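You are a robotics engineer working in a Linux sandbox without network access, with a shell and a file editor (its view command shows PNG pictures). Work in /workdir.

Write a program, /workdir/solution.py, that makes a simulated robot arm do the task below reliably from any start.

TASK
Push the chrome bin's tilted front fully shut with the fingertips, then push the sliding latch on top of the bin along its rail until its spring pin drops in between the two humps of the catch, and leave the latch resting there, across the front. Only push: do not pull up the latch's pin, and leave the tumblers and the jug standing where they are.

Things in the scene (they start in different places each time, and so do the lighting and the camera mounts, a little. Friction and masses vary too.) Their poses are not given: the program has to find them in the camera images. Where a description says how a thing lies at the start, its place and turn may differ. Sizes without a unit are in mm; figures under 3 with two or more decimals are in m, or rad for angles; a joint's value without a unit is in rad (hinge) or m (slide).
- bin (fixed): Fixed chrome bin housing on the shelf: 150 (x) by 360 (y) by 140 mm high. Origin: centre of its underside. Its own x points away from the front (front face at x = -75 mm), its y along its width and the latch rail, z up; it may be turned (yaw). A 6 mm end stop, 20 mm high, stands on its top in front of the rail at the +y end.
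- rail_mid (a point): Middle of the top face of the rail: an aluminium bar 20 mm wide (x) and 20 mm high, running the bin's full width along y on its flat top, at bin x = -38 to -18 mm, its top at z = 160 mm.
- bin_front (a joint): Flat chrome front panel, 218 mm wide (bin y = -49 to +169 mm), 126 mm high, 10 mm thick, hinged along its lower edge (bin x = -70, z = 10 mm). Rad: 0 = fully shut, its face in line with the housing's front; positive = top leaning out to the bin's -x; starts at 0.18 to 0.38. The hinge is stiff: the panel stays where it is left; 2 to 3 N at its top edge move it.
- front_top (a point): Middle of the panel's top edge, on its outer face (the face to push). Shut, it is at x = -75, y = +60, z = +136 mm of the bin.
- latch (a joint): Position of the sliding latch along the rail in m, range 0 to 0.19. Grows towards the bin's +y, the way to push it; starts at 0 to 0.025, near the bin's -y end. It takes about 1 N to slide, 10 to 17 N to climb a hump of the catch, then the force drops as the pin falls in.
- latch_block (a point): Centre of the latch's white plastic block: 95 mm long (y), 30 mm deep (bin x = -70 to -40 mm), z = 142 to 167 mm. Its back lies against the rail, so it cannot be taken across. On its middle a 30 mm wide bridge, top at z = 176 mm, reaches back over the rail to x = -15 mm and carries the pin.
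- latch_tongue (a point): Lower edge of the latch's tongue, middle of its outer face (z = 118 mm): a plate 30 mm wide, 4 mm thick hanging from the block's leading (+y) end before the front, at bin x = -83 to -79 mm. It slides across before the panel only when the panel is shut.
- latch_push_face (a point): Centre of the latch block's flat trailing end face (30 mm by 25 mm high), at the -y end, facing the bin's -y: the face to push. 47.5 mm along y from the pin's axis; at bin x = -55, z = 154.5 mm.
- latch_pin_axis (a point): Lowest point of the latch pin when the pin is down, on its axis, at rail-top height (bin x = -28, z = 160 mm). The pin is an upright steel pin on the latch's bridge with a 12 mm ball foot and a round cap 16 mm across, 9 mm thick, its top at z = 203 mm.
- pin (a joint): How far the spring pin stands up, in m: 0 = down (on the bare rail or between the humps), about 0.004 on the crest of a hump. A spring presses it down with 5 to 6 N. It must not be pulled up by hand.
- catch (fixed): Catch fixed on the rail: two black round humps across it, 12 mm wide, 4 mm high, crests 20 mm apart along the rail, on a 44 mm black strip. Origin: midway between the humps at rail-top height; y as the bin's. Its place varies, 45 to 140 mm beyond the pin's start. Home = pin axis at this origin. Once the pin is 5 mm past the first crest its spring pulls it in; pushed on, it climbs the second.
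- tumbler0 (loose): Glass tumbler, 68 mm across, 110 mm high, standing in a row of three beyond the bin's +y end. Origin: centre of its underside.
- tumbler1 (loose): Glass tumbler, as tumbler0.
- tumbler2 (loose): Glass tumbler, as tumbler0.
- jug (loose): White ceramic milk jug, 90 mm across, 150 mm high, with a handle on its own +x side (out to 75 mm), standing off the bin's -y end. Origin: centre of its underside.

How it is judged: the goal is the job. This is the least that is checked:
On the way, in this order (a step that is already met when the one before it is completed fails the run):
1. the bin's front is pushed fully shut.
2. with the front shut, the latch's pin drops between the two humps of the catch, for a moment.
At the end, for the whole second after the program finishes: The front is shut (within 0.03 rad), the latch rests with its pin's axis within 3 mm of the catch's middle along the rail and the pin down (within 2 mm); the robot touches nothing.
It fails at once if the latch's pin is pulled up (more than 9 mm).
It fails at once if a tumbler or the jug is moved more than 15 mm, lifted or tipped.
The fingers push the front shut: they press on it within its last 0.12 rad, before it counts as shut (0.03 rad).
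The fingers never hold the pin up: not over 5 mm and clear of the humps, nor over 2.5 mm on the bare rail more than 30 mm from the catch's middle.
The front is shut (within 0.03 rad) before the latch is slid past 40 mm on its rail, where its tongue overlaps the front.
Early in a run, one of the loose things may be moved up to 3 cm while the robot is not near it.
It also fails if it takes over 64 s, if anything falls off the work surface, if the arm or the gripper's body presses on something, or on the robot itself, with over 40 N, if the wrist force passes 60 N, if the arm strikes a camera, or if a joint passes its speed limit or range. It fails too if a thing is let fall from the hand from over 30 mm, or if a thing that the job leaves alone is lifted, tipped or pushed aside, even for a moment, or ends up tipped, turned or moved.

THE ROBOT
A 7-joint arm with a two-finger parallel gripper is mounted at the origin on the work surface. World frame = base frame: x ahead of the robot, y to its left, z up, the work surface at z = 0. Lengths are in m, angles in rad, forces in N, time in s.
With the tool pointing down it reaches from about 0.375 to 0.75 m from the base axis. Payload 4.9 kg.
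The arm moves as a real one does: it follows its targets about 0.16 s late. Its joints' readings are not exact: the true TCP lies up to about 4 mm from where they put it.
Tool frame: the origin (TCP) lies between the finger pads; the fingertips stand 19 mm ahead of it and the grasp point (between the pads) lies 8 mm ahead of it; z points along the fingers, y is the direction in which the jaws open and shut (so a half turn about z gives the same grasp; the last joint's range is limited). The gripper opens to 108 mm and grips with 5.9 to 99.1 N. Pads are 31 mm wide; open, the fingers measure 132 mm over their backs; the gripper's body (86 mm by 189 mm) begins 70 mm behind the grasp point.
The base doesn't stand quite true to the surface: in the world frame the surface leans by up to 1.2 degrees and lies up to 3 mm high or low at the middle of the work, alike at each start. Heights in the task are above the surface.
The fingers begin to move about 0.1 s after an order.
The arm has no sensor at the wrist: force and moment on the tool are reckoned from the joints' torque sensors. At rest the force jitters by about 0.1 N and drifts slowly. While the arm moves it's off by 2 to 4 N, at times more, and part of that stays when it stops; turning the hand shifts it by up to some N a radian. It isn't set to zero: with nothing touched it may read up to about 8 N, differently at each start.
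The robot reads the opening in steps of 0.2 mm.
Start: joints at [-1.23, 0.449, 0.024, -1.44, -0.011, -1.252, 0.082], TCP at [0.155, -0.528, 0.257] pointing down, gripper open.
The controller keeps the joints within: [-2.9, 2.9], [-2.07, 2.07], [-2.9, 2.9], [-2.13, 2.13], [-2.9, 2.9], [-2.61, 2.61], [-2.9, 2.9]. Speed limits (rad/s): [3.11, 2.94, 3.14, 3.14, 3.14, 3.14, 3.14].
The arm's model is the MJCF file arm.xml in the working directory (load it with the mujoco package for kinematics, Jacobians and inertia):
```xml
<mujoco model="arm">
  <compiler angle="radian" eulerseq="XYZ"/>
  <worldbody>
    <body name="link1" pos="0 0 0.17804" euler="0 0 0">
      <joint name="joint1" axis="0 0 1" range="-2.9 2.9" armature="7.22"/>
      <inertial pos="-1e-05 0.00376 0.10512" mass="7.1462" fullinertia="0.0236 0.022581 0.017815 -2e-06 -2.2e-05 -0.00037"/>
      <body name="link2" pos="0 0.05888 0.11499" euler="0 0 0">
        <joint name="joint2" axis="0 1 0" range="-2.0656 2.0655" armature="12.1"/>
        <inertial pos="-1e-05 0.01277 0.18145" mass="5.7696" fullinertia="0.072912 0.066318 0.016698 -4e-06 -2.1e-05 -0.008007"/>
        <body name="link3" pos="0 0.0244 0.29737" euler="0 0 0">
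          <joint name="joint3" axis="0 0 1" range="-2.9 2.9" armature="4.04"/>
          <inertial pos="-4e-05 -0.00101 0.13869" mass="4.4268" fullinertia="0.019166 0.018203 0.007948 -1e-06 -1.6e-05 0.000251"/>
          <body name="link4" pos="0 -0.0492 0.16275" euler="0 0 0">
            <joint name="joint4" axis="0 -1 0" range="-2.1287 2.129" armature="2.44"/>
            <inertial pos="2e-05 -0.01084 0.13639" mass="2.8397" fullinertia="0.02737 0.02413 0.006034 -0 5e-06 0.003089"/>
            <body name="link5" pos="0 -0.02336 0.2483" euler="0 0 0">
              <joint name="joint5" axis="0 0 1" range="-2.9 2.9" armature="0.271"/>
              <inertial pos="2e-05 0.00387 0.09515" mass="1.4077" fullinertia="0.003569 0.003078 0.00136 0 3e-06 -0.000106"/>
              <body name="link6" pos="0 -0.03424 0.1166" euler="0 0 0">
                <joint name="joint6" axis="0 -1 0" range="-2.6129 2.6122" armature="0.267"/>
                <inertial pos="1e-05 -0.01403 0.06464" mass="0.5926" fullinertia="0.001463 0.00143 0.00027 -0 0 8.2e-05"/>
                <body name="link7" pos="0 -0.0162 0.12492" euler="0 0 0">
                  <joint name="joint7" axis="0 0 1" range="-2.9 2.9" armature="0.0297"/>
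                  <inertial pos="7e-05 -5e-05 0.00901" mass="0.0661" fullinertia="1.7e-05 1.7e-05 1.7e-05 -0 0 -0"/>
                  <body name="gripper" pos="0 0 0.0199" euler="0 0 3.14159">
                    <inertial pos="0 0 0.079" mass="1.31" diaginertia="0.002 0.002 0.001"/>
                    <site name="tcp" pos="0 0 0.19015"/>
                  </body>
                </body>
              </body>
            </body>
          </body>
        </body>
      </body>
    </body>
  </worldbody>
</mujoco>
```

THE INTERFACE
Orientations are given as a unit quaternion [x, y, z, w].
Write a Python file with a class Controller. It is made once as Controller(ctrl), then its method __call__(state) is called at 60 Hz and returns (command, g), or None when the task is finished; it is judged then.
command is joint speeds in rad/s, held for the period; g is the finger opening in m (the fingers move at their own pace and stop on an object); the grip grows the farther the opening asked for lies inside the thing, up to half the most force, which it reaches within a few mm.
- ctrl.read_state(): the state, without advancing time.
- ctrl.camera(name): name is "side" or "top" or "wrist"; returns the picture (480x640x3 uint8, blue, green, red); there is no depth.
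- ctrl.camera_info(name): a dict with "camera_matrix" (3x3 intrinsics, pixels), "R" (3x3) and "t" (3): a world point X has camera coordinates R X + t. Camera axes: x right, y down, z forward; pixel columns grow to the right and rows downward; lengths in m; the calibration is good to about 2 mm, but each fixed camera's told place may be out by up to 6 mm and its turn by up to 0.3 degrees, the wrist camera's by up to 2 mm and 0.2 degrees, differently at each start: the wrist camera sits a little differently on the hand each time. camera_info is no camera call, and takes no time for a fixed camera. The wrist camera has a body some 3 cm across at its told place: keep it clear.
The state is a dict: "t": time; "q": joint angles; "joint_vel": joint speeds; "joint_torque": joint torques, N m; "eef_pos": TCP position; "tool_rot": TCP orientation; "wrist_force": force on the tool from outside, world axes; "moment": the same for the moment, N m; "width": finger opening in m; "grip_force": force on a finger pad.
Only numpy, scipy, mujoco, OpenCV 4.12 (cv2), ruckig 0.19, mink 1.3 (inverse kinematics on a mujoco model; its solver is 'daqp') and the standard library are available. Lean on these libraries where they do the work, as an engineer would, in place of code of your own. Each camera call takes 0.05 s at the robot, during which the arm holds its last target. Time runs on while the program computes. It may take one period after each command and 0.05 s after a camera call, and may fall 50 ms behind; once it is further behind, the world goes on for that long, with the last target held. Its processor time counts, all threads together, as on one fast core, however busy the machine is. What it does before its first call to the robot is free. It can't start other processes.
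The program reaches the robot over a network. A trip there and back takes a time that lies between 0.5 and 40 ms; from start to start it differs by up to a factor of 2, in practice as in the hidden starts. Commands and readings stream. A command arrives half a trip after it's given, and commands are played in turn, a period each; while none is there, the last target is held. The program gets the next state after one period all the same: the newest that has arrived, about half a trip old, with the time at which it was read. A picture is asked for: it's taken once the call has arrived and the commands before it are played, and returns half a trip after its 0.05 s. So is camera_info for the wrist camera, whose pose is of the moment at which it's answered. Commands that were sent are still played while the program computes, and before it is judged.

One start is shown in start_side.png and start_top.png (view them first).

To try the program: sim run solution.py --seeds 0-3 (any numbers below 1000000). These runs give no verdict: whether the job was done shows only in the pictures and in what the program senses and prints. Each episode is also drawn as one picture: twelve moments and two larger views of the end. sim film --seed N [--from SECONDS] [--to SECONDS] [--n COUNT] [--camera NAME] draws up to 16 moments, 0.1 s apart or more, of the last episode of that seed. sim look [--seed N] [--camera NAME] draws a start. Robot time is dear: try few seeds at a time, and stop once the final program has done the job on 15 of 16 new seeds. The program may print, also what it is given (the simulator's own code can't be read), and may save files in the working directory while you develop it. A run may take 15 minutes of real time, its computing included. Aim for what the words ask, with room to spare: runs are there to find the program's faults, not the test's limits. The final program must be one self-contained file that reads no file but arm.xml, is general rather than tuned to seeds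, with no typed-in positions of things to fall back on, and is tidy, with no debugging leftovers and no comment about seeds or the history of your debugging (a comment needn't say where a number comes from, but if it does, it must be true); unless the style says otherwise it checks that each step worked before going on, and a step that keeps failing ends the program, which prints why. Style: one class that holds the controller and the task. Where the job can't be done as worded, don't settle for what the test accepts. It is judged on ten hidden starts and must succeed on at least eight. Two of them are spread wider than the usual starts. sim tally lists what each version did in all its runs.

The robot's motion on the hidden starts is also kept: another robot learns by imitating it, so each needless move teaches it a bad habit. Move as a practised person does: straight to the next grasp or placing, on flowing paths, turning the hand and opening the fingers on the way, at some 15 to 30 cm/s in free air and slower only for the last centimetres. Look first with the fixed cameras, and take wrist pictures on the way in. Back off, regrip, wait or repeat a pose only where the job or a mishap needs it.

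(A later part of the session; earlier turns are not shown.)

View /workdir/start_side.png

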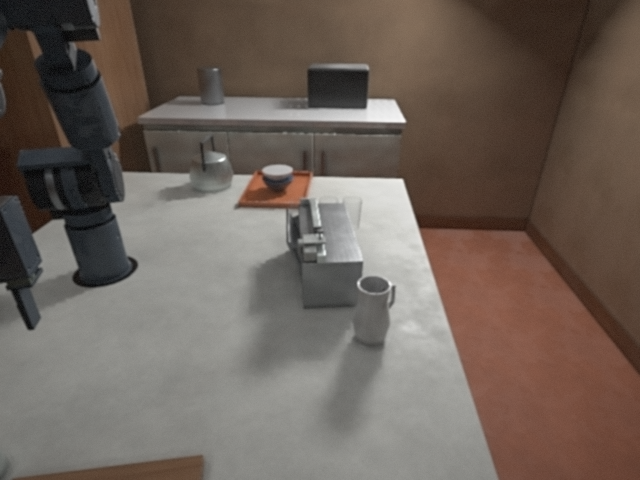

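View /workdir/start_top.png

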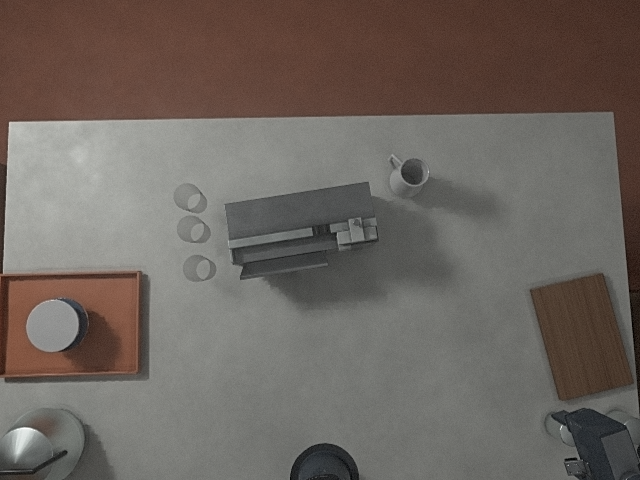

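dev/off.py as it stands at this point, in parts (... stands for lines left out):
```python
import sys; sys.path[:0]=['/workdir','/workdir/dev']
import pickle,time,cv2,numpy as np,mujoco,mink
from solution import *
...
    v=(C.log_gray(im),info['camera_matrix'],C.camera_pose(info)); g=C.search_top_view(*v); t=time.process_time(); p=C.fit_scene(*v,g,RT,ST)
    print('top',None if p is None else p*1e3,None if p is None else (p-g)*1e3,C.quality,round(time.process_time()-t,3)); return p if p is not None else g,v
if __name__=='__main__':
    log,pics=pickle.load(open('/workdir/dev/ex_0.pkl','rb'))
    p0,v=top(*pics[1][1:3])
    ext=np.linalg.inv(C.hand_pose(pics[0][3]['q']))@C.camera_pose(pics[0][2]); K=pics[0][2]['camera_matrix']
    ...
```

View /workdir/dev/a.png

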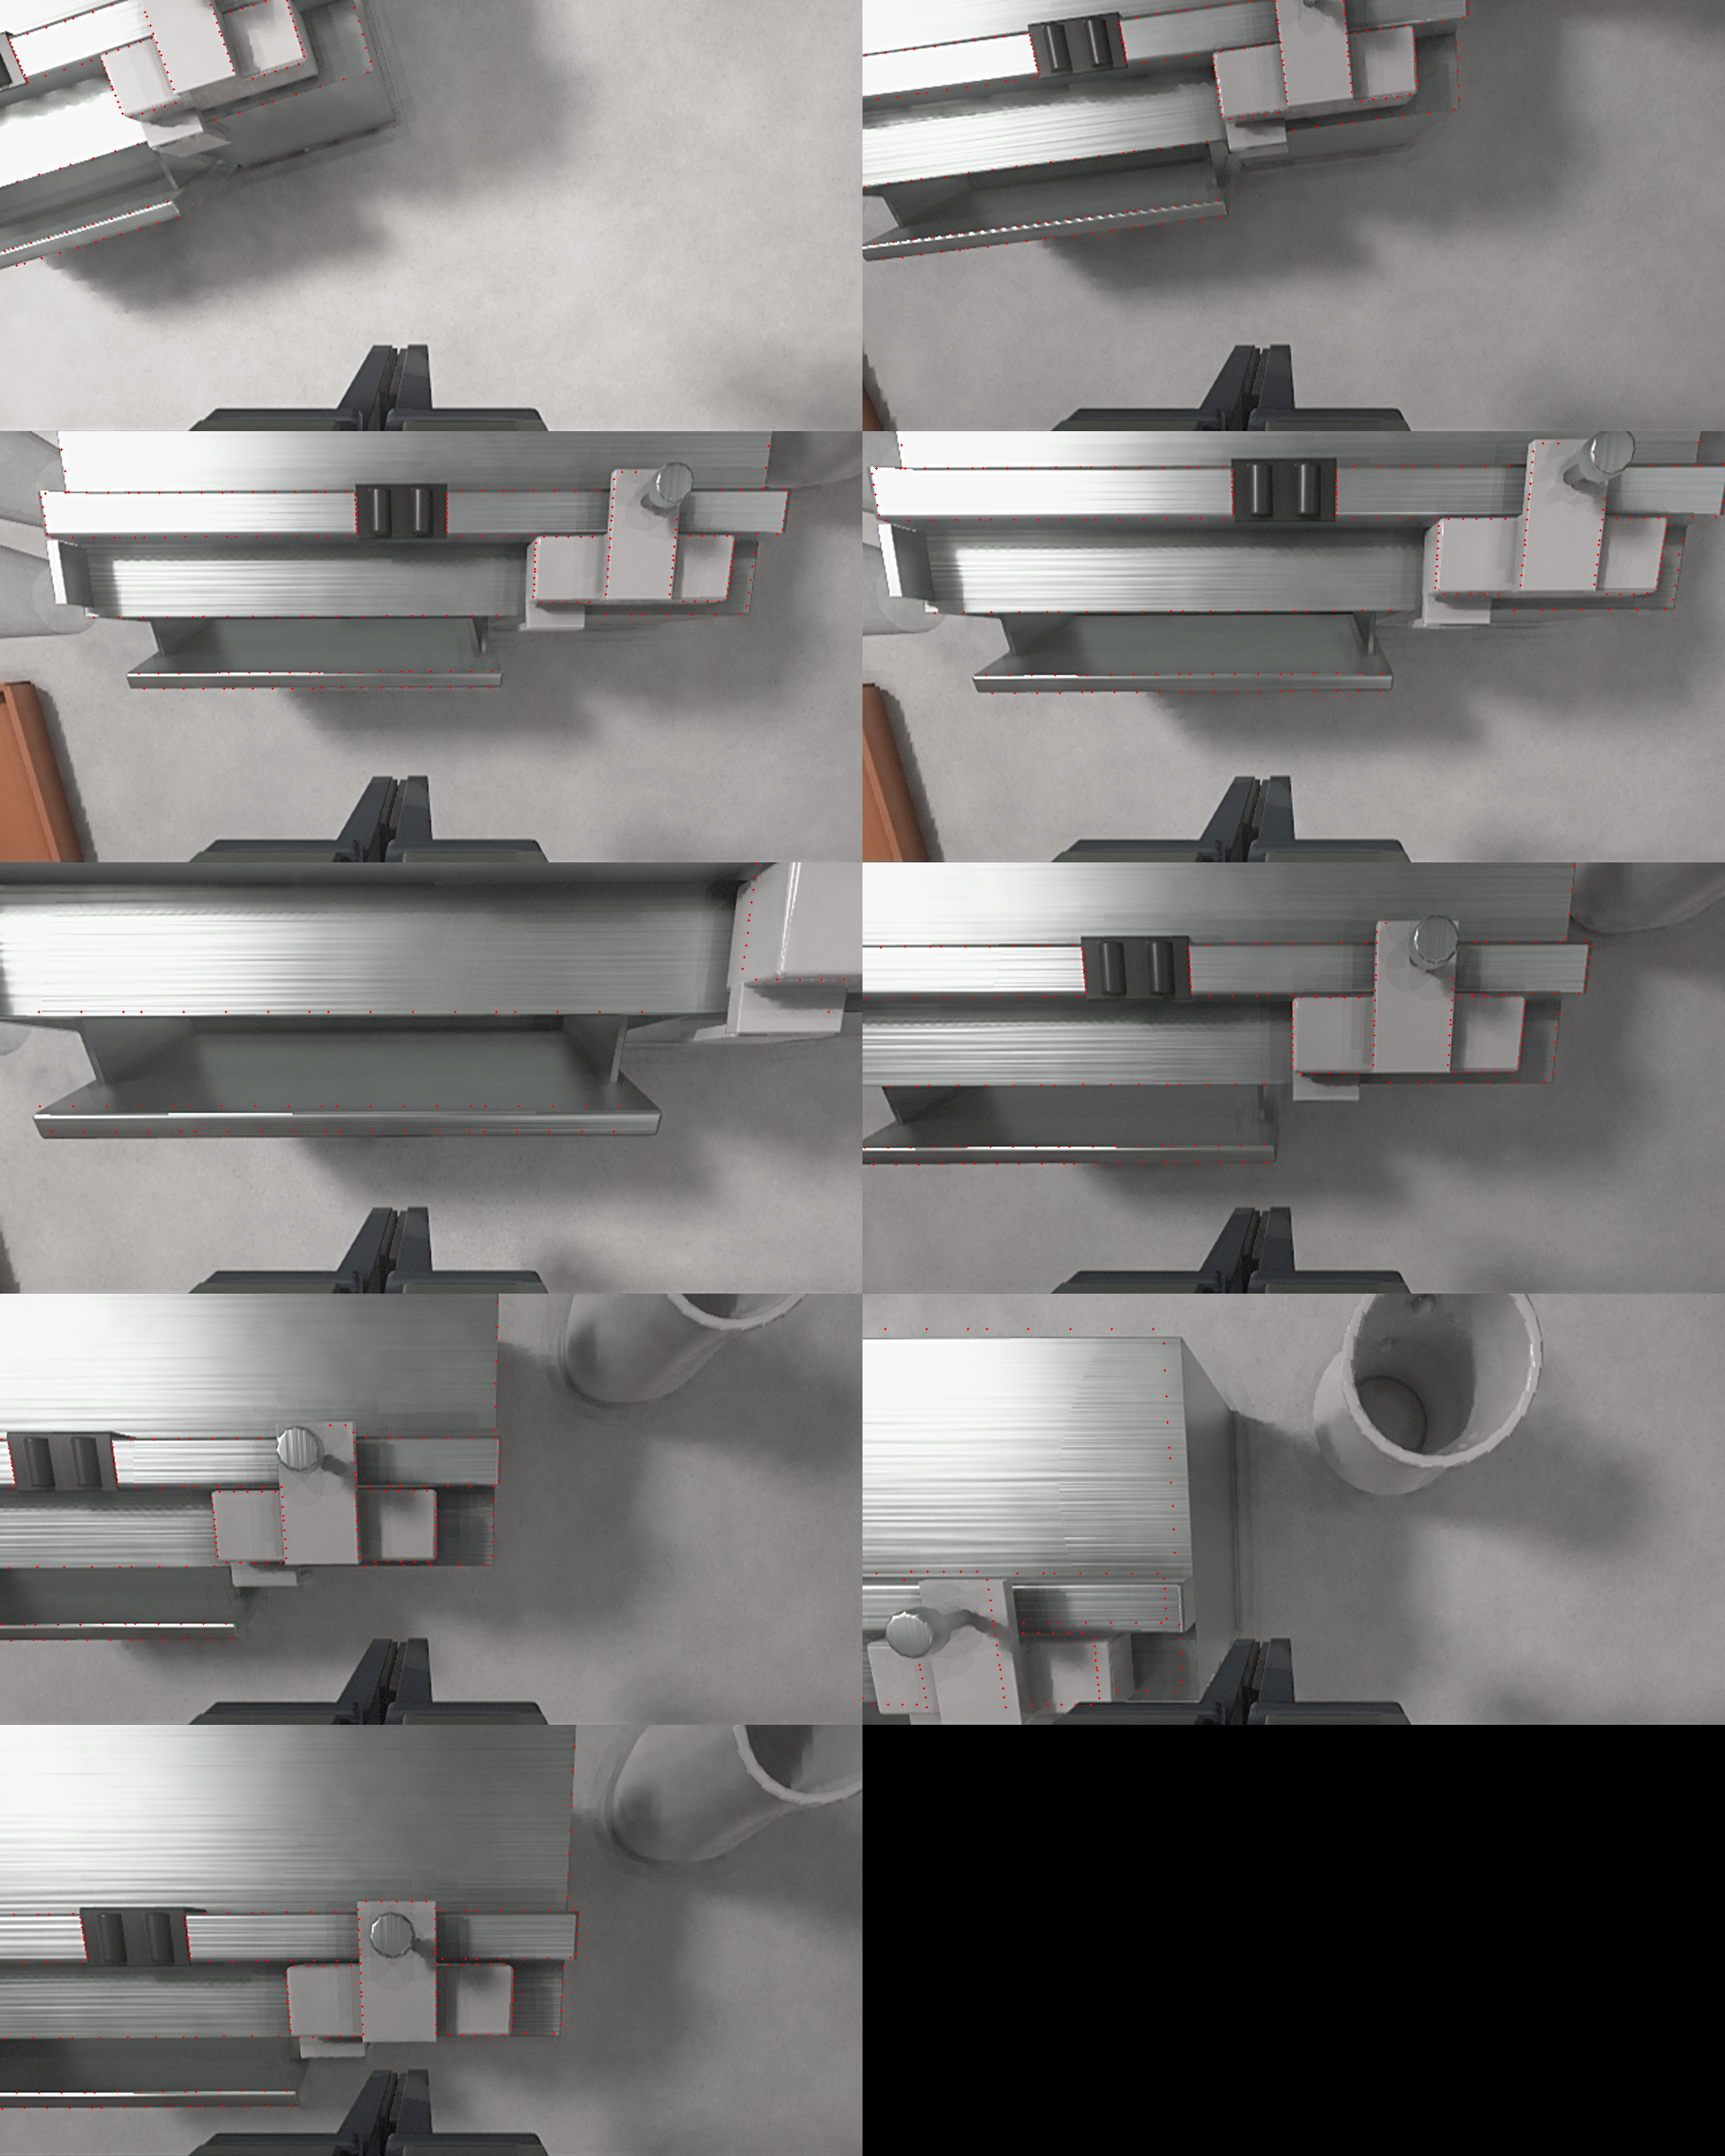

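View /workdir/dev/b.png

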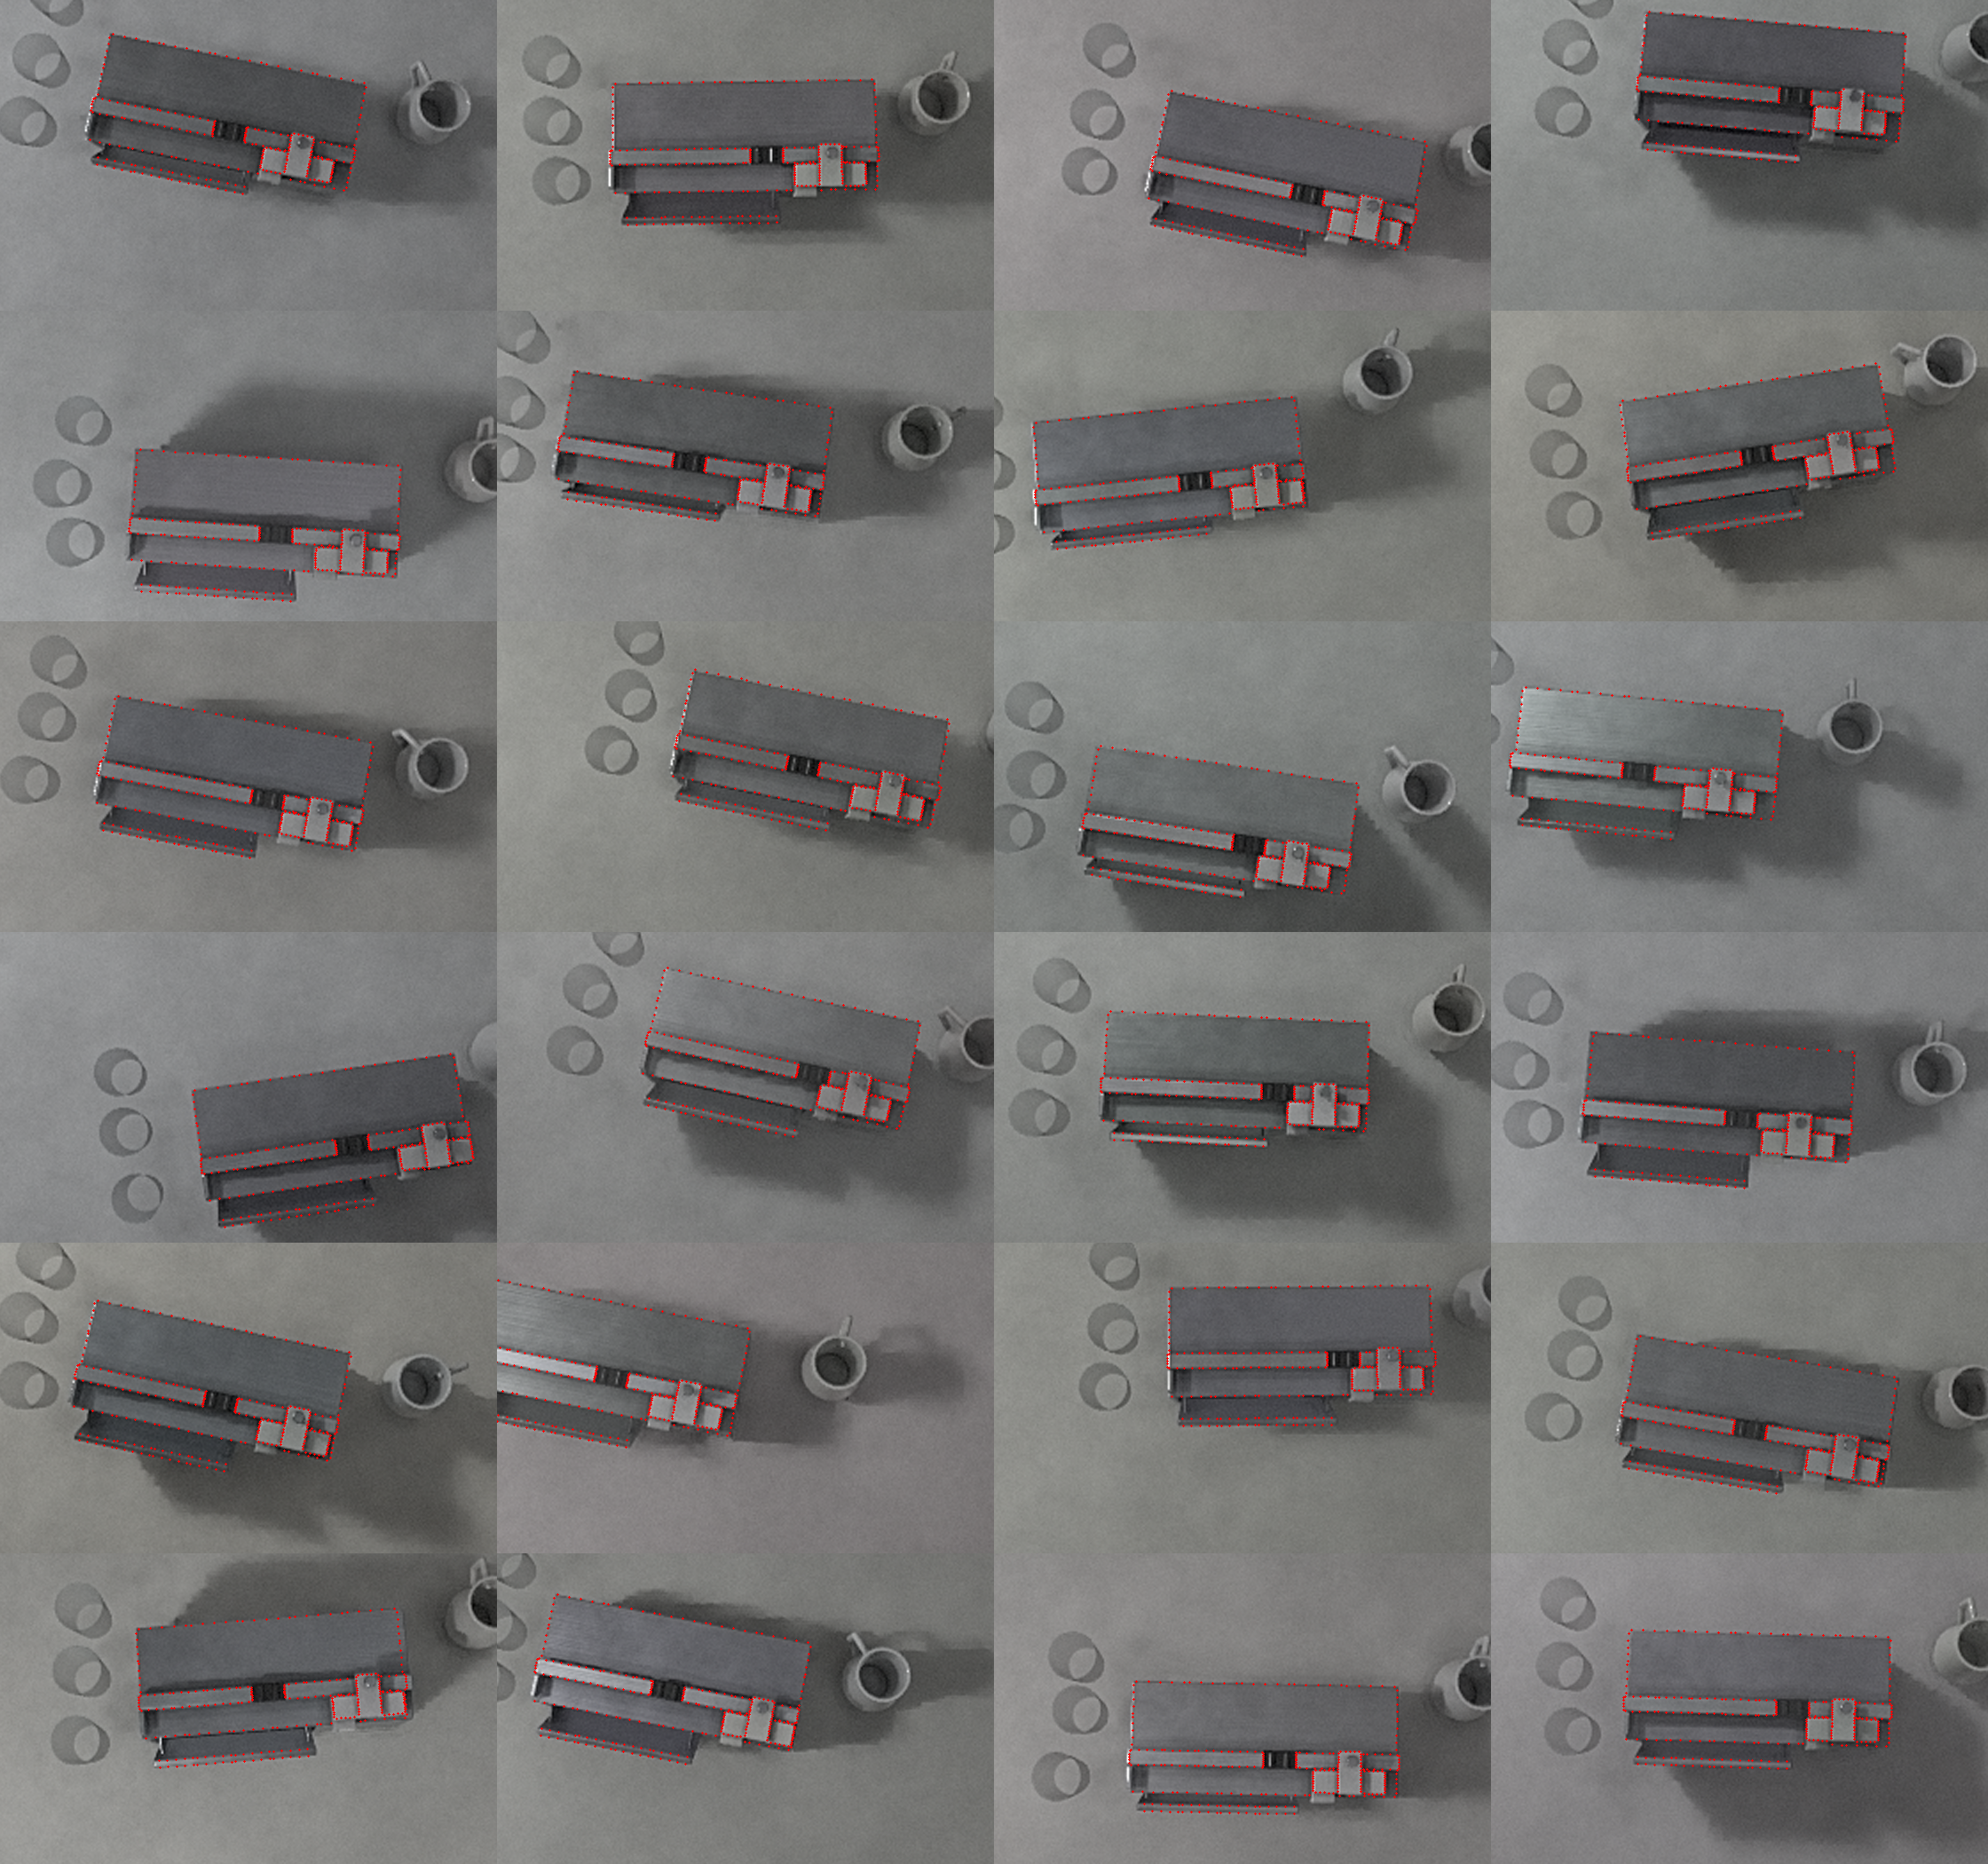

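```bash
cd /workdir; python - <<'E'
s=open('solution.py').read()
a=s.index("        reward = cv2.GaussianBlur"); b=s.index("        scene, prior =")
s=s[:a]+'''        change = np.zeros(len(guess))
        groups = [[k for k in reach if k <= Z]] + [[k] for k in reach if k > Z]
        for pitch, share in ((3.0, 1.0), (1.5, 0.35)):      # grid pitch in pixels, share of the reach
            reward = cv2.GaussianBlur(contrast / (contrast + 0.05), (9, 1), pitch / 2)
            for group in groups:
                spans = [share * reach[k] if k <= Z else reach[k] for k in group]
                axes = [np.linspace(-span, span, 2 * int(span * np.abs(moves[:, k]).max() / pitch) + 3)
                        for k, span in zip(group, spans)]
                steps = np.stack(np.meshgrid(*axes), -1).reshape(-1, len(group))
                if group[0] > Z:
                    change[group] = 0
                shift = np.einsum("tk,ek->te", steps, moves[:, group]) + (moves @ change - offsets[0] + 0.5)
                index = shift.astype(int).clip(0, len(offsets) - 1)
                change[group] += steps[reward[np.arange(len(reward)), index].sum(1).argmax()]

'''+s[b:]
open('solution.py','w').write(s)
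E
python dev/off.py | head -12
cat > dev/wrap.txt <<'E'

import pickle, os, time
Base=Controller
np.set_printoptions(precision=1,suppress=True,linewidth=200)
class Controller(Base):
    def __init__(s,c):
        s.L=[]; s.P=[]; s.marks=[]; super().__init__(c)
    def __call__(s,st):
        r=super().__call__(st)
        s.L.append((st,s.pose.copy(),s.scene.copy(),s.target.q.copy()))
        if r is None:
            k=len([f for f in os.listdir('/workdir/dev') if f.startswith('run_')])
            pickle.dump((s.L,s.P,s.marks),open(f'/workdir/dev/run_{k}.pkl','wb')); print('log',k)
        return r
    def log_gray(s,p):
        s.raw=p; return Base.log_gray(p)
    def fit_scene(s,im,K,cam,g,*a,**k):
        t=time.process_time(); r=super().fit_scene(im,K,cam,g,*a,**k)
        s.P.append((s.raw,K,cam,g.copy(),a,k,None if r is None else r.copy(),s.state['t']))
        print(f"fit t={s.state['t']:.2f}",None if r is None else r*1e3,getattr(s,'quality',''),f'{time.process_time()-t:.3f}s'); return r
    def go_behind_latch(s):
        print('front stop at',s.tip()*1e3,s.force()); s.marks.append(s.state['t']); return super().go_behind_latch()
E
cat > dev/go.sh <<'E'
cd /workdir; cat solution.py dev/wrap.txt > dev/logged.py; sim run dev/logged.py --seeds $1
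E
cat > dev/plot.py <<'E'
import sys; sys.path[:0]=['/workdir/dev']
from off import *
def load(k):
    L,P,m=pickle.load(open(f'/workdir/dev/run_{k}.pkl','rb')); sc=L[-1][2]; R=Rotation.from_euler('xyz',sc[3:6]).as_matrix()
    t=np.array([l[0]['t'] for l in L]); tip=np.array([l[0]['eef_pos']+Rotation.from_quat(l[0]['tool_rot']).apply([0,0,.019]) for l in L])
    return L,P,m,sc,t,(tip-sc[:3])@R*1e3,(np.array([l[1][:3] for l in L])-sc[:3])@R*1e3,np.array([l[0]['wrist_force']-L[0][0]['wrist_force'] for l in L])@R
if __name__=='__main__':
    L,P,m,sc,t,tip,cmd,F=load(sys.argv[1])
    v=np.r_[0,np.linalg.norm(np.diff(tip,axis=0),axis=1)/np.maximum(np.diff(t),1e-3)]
    for i in range(0,len(t),int(sys.argv[2])):
        if t[i]>2.3: print(f'{t[i]:.2f}',tip[i],cmd[i]-tip[i],F[i],round(v[i]))
    out=[draw(p[0],p[1],p[2],p[3] if p[6] is None else p[6],2.5)[:800] for p in P[1:4]]
    cv2.imwrite('/workdir/dev/a.png',np.vstack(out))
E
sh dev/go.sh 13; python dev/plot.py 0 4
```

View /workdir/dev/a.png

```text
top [ 642.6  140.9    0.     0.    -0.  -104.4  325.  -105.5    6.3] [-1.5 -0.1  0.   0.  -0.   0.3 45.  -0.5  0.3] (57, np.float64(0.9473684210526315), [10, 4]) 0.02
3 [ 639.7  134.8   -1.8    0.4    2.5  -97.7  333.8 -103.6    9.5] (25, np.float64(0.96), [8, 2]) 0.02 [141.7 300.1  -5.5] 0.058
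4 [ 640.6  135.3    2.2    0.3    1.6  -95.8  327.9 -104.2    8.1] (36, np.float64(0.9444444444444444), [8, 4]) 0.023 [ 92.4 199.3  -6.4] 0.067
5 [ 641.1  134.1    2.7    1.3   -1.   -98.9  327.3 -105.5    6.3] (47, np.float64(0.8723404255319149), [7, 4]) 0.024 [-0.2  0.2 -0.5] 0.058
6 [ 640.4  132.    -0.9   -1.7    2.5  -99.6  329.4 -104.6    8.5] (44, np.float64(0.8409090909090909), [9, 4]) 0.024 [  -1.4   54.6 -156.9] 0.067
7 None (15, np.float64(0.9333333333333333), [2, 0]) 0.027 [ 0.  -0.2 -0.7] 0.067
9 [ 639.8  131.3    1.7   -3.     2.9  -98.4  328.7 -104.6    7.6] (44, np.float64(0.9090909090909091), [8, 4]) 0.024 [  34.2 -233.1    0.5] 0.067
10 [ 638.4  134.6    1.4    2.9    2.9 -100.7  329.4 -105.1    7.7] (33, np.float64(1.0), [9, 4]) 0.023 [  30.7 -218.1   -0.3] 0.058
11 None (13, np.float64(1.0), [4, 0]) 0.022 [ 0.1  0.1 -0.8] 0.067
14 [ 638.8  134.3    2.3    3.     3.2  -95.5  327.9 -104.9    7.3] (38, np.float64(0.9210526315789473), [10, 4]) 0.025 [0.  1.6 0.9] 0.067
top [ 669.1   42.7   -0.2   -0.     0.2 -205.7  251.8 -106.8   -9.3] [ -1.5   0.9  -0.2  -0.    0.2 -31.2 -28.2  -1.8  -0.3] (57, np.float64(1.0), [10, 4]) 0.02
top [ 635.1   15.8   -0.1   -0.1   -0.1    3.4  360.2 -114.1  -30.1] [ 0.1  0.8 -0.1 -0.1 -0.1  3.4 80.2 -0.1 -3.1] (57, np.float64(0.9649122807017544), [10, 4]) 0.019
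seed 13: ran (12.15 s, 0.13 s of it while the program computed)
  peaks (forces smoothed over 0.04 s; joint_speed as a share of its limit): {'wrist_N': 18.14, 'joint_speed': 0.24}
  printed:
    fit t=0.02 [ 642.7  141.1   -0.     0.    -0.1 -104.1  322.9 -105.7    6. ] (57, np.float64(0.9649122807017544), [10, 4]) 0.020s
    fit t=3.45 [ 640.5  134.4    0.5   -2.1    4.1  -97.7  328.8 -105.3    7.7] (44, np.float64(0.8636363636363636), [8, 4]) 0.023s
    front stop at [-92.4  40.  119.9] [-6.7 -1.   3.2]
    fit t=8.95 [639.  133.5   1.2  -2.8   5.2 -97.3   0.  -19.7   8.1] (23, np.float64(0.9565217391304348), [3, 2]) 0.019s
    fit t=9.79 [639.2 132.2   1.   -2.8   5.9 -98.    0.    8.8   8.2] (27, np.float64(0.9629629629629629), [4, 2]) 0.018s
    done: the front is shut and the latch rests in its catch
    log 0
seed 13 drawn, picture: /workdir/pics/film_4_13.png
1 run
2.35 [-257.6 -266.7  212.4] [17.2 45.  -3. ] [ 1.2 -2.1  1.2] 279
2.42 [-251.1 -249.3  211.6] [17.1 45.1 -3.1] [ 1.2 -1.8  1.5] 279
2.48 [-244.6 -231.8  210.7] [17.2 45.  -3.1] [ 2.2 -0.4  1.2] 282
2.55 [-238.1 -214.2  209.9] [17.1 44.9 -3.1] [2.5 0.6 1.6] 282
2.62 [-231.6 -196.5  209. ] [17.1 44.7 -3.1] [ 1.6 -0.8  1.5] 283
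2.68 [-225.  -178.9  208.2] [16.9 44.6 -3.1] [ 1.6 -1.2  2.4] 284
2.75 [-218.3 -161.4  207.4] [16.7 44.6 -3.1] [ 2.2 -0.8  0.6] 279
2.82 [-211.9 -143.9  206.5] [16.8 44.6 -3.1] [ 1.6 -1.5  0.8] 279
2.88 [-205.5 -126.4  205.7] [16.9 44.6 -3.2] [ 2.2 -1.1  0.5] 281
2.95 [-199.1 -109.   204.9] [16.9 44.6 -3.2] [ 2.9 -0.5  1.4] 279
3.02 [-192.7  -91.5  204. ] [16.8 44.1 -3.2] [ 0.5 -1.5  1. ] 279
3.08 [-186.3  -74.   203.2] [16.1 42.1 -3.1] [ 3.1 -0.9  0.2] 279
3.15 [-180.   -56.8  202.3] [14.7 37.9 -2.9] [ 2.3 -0.3  1.1] 270
3.22 [-174.2  -40.6  201.4] [12.8 32.4 -2.5] [ 1.5 -1.9 -0. ] 248
3.28 [-169.1  -26.3  200.5] [10.7 26.7 -2.8] [ 2.3 -1.   1.8] 215
3.35 [-164.7  -14.4  199.7] [ 8.5 22.1 -4.8] [ 3.3 -0.   1.3] 176
3.48 [-158.4    3.1  196.7] [ 3.5 10.8 -6.6] [2.3 0.3 1.7] 110
3.55 [-157.2    7.5  194.5] [  3.3  12.  -12.2] [ 2.5 -1.2  2.4] 61
3.62 [-156.1   11.2  191.8] [  3.1  13.4 -20.6] [ 3.  -2.3  2.2] 84
3.68 [-154.2   16.   186.4] [  2.7  13.4 -28.9] [ 2.9 -1.9  2.2] 129
3.75 [-152.3   21.5  177.6] [  2.5  12.2 -34.7] [ 1.2 -0.7  2.8] 175
3.82 [-151.1   26.6  165.5] [  2.8  10.7 -36.1] [ 2.7 -0.5  1.2] 209
3.88 [-149.9   31.1  151.7] [  3.    8.7 -32.5] [ 1.6 -0.8  0.2] 223
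3.95 [-148.8   34.9  138. ] [  2.6   6.5 -24.7] [2.7 0.4 2. ] 207
4.02 [-147.9   37.8  126.1] [  2.9   4.3 -14.7] [ 2.7 -0.4  0.5] 166
4.08 [-147.3   39.7  117.6] [ 5.1  2.5 -6.1] [ 1.7 -0.6 -0.2] 107
4.15 [-146.4   40.7  113.2] [ 8.5  1.5 -1. ] [ 1.2 -1.1 -0.6] 50
4.22 [-144.2   41.6  112.1] [11.   0.7  0.9] [ 0.4 -0.7  0.1] 50
4.28 [-139.9   42.5  112.9] [11.3 -0.2  0.9] [ 1.9 -0.6  1.3] 71
4.35 [-135.2   42.6  113.9] [11.1 -0.3  0.6] [ 2.1 -1.2  1.1] 71
4.42 [-130.7   42.3  114.5] [11.3 -0.   0.7] [-1.8 -0.1  4.7] 58
4.48 [-127.1   42.1  114.9] [12.2  0.1  1.1] [-2.9 -1.1  5.1] 60
4.55 [-122.5   42.1  115.4] [12.2  0.1  1.4] [-2.6 -0.3  5.1] 73
4.62 [-117.6   42.2  115.9] [11.9  0.1  1.6] [-2.2 -0.1  3.9] 73
4.68 [-112.8   42.1  116.6] [11.7  0.1  1.7] [-2.8  0.1  3.2] 72
4.75 [-108.1   42.1  117.3] [10.9  0.2  1.7] [-2.9 -0.9  2.7] 71
4.82 [-103.5   42.1  117.9] [8.5 0.2 1.4] [-1.3 -1.2  2.4] 67
4.88 [-99.5  42.  118.4] [5.6 0.2 1. ] [-0.2 -1.2  1.7] 55
4.95 [-96.7  42.1 118.6] [3.6 0.2 0.8] [ 0. -2.  1.] 35
5.02 [-95.   42.1 118.7] [2.7 0.2 0.7] [-0.3 -1.5  0.1] 20
5.08 [-93.8  42.1 118.8] [2.4 0.2 0.5] [-0.2 -1.5 -0.8] 14
5.15 [-93.   42.2 119. ] [2.4 0.1 0.3] [-0.2 -1.3 -0.9] 12
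5.22 [-92.2  42.3 119.2] [ 2.4 -0.1  0.2] [-0.8 -1.5 -1.2] 13
5.28 [-91.6  42.3 119.3] [ 2.5 -0.1  0.1] [-4.2 -1.1  0. ] 3
5.35 [-91.5  42.3 119.3] [ 3.1 -0.   0.1] [-6.9 -1.   3.4] 1
5.42 [-91.5  42.3 119.3] [ 2.7 -0.   0.1] [-9.9 -1.1  5.7] 1
5.48 [-91.5  42.3 119.3] [ 0.8 -0.   0.5] [-11.6  -1.1   7.8] 1
5.55 [-91.5  42.3 119.3] [-3.1 -0.   1.2] [-10.5  -0.2   7.1] 1
5.62 [-91.6  42.3 119.3] [-8.1 -0.1  2.1] [-4.4 -0.5  4.8] 2
5.68 [-92.2  42.4 119.5] [-12.7  -0.8   2.8] [3.  0.3 0.1] 23
5.75 [-96.   41.8 120.2] [-12.8  -2.6   3.1] [ 3.8 -0.3  0.4] 75
5.82 [-101.3   41.3  121.4] [-9.4 -7.1  3. ] [3.1 0.4 0.4] 82
5.88 [-105.9   40.1  122.8] [ -5.2 -13.4   2.6] [2.6 1.5 1. ] 71
5.95 [-109.    37.   124.3] [ -2.1 -20.6   2.5] [0.8 2.1 0.8] 72
6.02 [-110.4   31.2  125.4] [ -0.7 -27.7   3.1] [1.6 2.2 1.1] 107
6.08 [-110.9   22.2  126.5] [ -0.3 -34.2   4.2] [1.9 1.8 0.5] 155
6.15 [-110.9   10.2  127.7] [ -0.2 -39.7   5.3] [1.6 1.7 0.5] 196
6.22 [-110.9   -4.2  129.5] [ -0.2 -43.7   6. ] [2.2 2.  2.4] 229
6.28 [-110.8  -20.6  131.7] [ -0.3 -45.8   6.3] [2.6 1.5 1.3] 260
6.35 [-110.6  -38.3  134.2] [ -0.5 -46.6   6.3] [3.  0.2 0.2] 274
6.42 [-110.5  -56.7  136.8] [ -0.6 -46.7   6.2] [2.6 0.8 2. ] 279
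6.48 [-110.4  -75.2  139.4] [ -0.7 -46.    6. ] [ 3.2 -0.2  0.4] 282
6.55 [-110.1  -93.5  142. ] [ -1.  -43.6   5.6] [ 4.2 -0.1  0.4] 276
6.62 [-110.1 -111.6  144.4] [ -1.  -38.9   4.9] [ 1.6  0.4 -1. ] 268
6.68 [-110.1 -128.5  146.7] [ -0.9 -32.7   4.1] [ 1.8 -0.7 -0.8] 249
6.75 [-110.3 -143.6  148.7] [ -0.2 -25.7   3.2] [ 0.3 -0.8  0.5] 215
6.82 [-110.3 -156.   150.4] [  2.3 -18.8   2.3] [ 1.4 -2.5  0.2] 172
6.88 [-110.3 -165.7  151.5] [  7.3 -11.9   1.5] [ 1.  -2.1  0.7] 132
6.95 [-109.1 -172.4  152.6] [13.5 -6.   0.6] [ 0.8 -0.1  0.5] 92
7.02 [-105.  -176.1  153.8] [18.1 -2.4 -0.6] [ 1.8 -1.3  1.3] 89
7.08 [ -98.5 -177.6  154.4] [20.5 -0.9 -1.2] [ 2.7 -0.4  0.9] 109
7.15 [ -90.7 -177.9  154.2] [20.6 -0.7 -1. ] [ 3.2 -0.6  0.7] 122
7.22 [ -82.4 -177.8  153.7] [18.1 -0.3 -0.5] [ 2.2 -0.8  0.1] 124
7.28 [ -74.5 -177.8  153.3] [13.2  1.5 -0. ] [ 2.5 -0.8  0.9] 113
7.35 [ -68.  -177.5  152.8] [7.8 5.  0.4] [ 2.7 -1.2  1.2] 86
7.42 [ -63.7 -176.5  152.4] [3.6 8.6 0.8] [ 2.5 -1.3  0.3] 56
7.48 [ -61.6 -174.2  152.4] [ 1.5 10.9  0.9] [ 3.1 -0.8  1.2] 49
7.55 [ -60.8 -170.6  152.8] [ 0.7 12.   0.5] [ 3.3 -1.5  1. ] 61
7.62 [ -60.5 -165.9  153.3] [ 0.3 12.  -0. ] [ 2.7 -2.1  0.8] 73
7.68 [ -60.3 -161.1  153.7] [ 0.2 11.8 -0.4] [ 2.8 -2.2  0.2] 71
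7.75 [ -60.2 -156.5  153.8] [ 0.1 11.9 -0.5] [ 3.4 -2.7  0.6] 69
7.82 [ -60.2 -151.9  153.7] [ 0.  11.9 -0.5] [ 2.6 -1.1  1.8] 69
7.88 [ -60.1 -147.2  153.7] [-0.  11.9 -0.4] [ 1.7 -2.   1.9] 72
7.95 [ -60.  -142.5  153.6] [-0.1 11.9 -0.4] [ 1.7 -1.8  2.2] 70
8.02 [ -60.  -137.9  153.6] [-0.2 11.9 -0.3] [ 2.2 -2.4  1.6] 70
8.08 [ -59.9 -133.2  153.5] [-0.2 11.9 -0.2] [ 1.6 -2.7  2. ] 71
8.15 [ -59.9 -128.6  153.4] [-0.2 12.  -0.2] [ 2.5 -2.7  2.5] 70
8.22 [ -59.9 -123.9  153.4] [-0.2 12.  -0.1] [ 2.9 -2.5  1.8] 70
8.28 [ -59.9 -119.3  153.4] [-0.2 12.  -0.1] [ 3.2 -1.9  2.1] 71
8.35 [ -59.9 -114.6  153.4] [-0.2 12.  -0.1] [ 3.9 -1.6  1.4] 69
8.42 [ -59.9 -110.   153.3] [-0.2 12.  -0. ] [ 5.2 -2.4  1.2] 71
8.48 [ -60.  -105.3  153.3] [-0.2 12.  -0. ] [ 4.8 -1.9  1.4] 71
8.55 [ -60.  -100.7  153.3] [-0.1 12.1 -0. ] [ 4.9 -2.2  1.3] 70
8.62 [-60.  -96.  153.3] [-0.1 12.1 -0. ] [ 4.1 -2.6  1.2] 69
8.68 [-60.  -91.4 153.3] [-0.1 11.9 -0. ] [ 4.2 -3.4  1.2] 70
8.75 [-60.  -86.7 153.3] [-0.1 10.6 -0. ] [ 3.8 -4.2  2.4] 69
8.82 [-60.  -82.2 153.3] [-0.1  7.9 -0. ] [ 3.5 -3.3  1.6] 66
8.88 [-60.1 -78.4 153.3] [-0.   5.7  0. ] [ 2.1 -2.   1.8] 52
9.02 [-60.3 -73.8 153.2] [0.1 3.5 0.2] [ 4.  -1.8  1.2] 19
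9.08 [-60.2 -72.8 153.2] [-0.2  6.   0.3] [ 3.4 -1.9  0.6] 13
9.15 [-60.3 -71.4 153.3] [-0.5  8.5  0.5] [ 3.6 -2.9  0.1] 26
9.22 [-60.4 -69.1 153.4] [-0.8 10.1  0.6] [  4.7 -10.8  -3. ] 30
9.28 [-60.5 -68.6 153.5] [-0.9 12.5  0.6] [  7.4 -20.3  -6.4] 7
9.35 [-60.5 -66.5 153.6] [-0.9 12.5  0.5] [  6.1 -10.9  -6.7] 58
9.42 [-60.7 -60.8 153.8] [-0.7  8.8  0.3] [ 3.9 -3.1 -1.7] 85
9.48 [-61.2 -56.2 154.1] [-0.2  5.2  0.1] [ 2.3 -1.3  0.2] 63
9.55 [-61.5 -53.1 154.2] [0.2 2.2 0. ] [ 2.9 -1.7  0.1] 37
9.62 [-61.6 -51.4 154.2] [ 0.2  0.6 -0. ] [ 3.4 -2.   0.8] 18
9.68 [-61.6 -50.7 154.1] [ 0.2 -0.1  0. ] [ 3.1 -2.2  1.7] 7
9.81 [-61.5 -50.6 154.1] [ 0.1 -0.2  0. ] [ 3.1 -1.7  0.9] 1
9.88 [-61.5 -50.7 154.1] [ 0.1 -0.8  0. ] [ 3.3 -1.4  1. ] 2
9.94 [-61.5 -50.8 154.2] [ 0.1 -3.  -0. ] [ 3.4 -1.3  1. ] 2
10.01 [-61.4 -51.  154.1] [ 0.1 -6.5  0.1] [ 3.1 -1.   1. ] 4
10.07 [-61.3 -52.2 154. ] [-0.  -9.3  1.2] [ 3.1 -0.1  0.8] 27
10.14 [-61.4 -55.  153.7] [ 0.1 -9.5  4.5] [ 3.1 -0.3  0.6] 52
10.21 [-61.5 -58.9 154.2] [ 0.1 -6.8  9.5] [ 3.   0.4 -0.2] 61
10.28 [-61.6 -62.6 156.4] [ 0.2 -3.2 14.6] [ 2.5  0.3 -0.7] 67
10.34 [-62.1 -65.3 160.7] [ 0.7 -0.6 18.1] [ 1.6  0.7 -1.1] 84
10.41 [-61.8 -66.4 167.1] [ 0.4  0.5 18.6] [ 1.4 -1.2 -0.6] 107
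10.47 [-61.4 -66.3 174.7] [ 0.   0.4 16.1] [ 2.  -0.9  0.2] 115
10.54 [-61.1 -65.8 182.1] [-0.3 -0.  11.3] [ 2.1 -0.8  0.5] 104
10.61 [-60.9 -65.6 188. ] [-0.5 -0.2  6.1] [ 2.7 -2.1  0.4] 78
10.68 [-60.9 -65.6 191.8] [-0.5 -0.2  2.3] [ 3.2 -1.8  0.1] 44
10.74 [-61.  -65.7 193.5] [-0.4 -0.2  0.7] [ 3.1 -0.9 -0.5] 16
10.81 [-61.3 -65.7 193.8] [-0.1 -0.1  0.3] [ 3.2 -0.8 -1.1] 5
```

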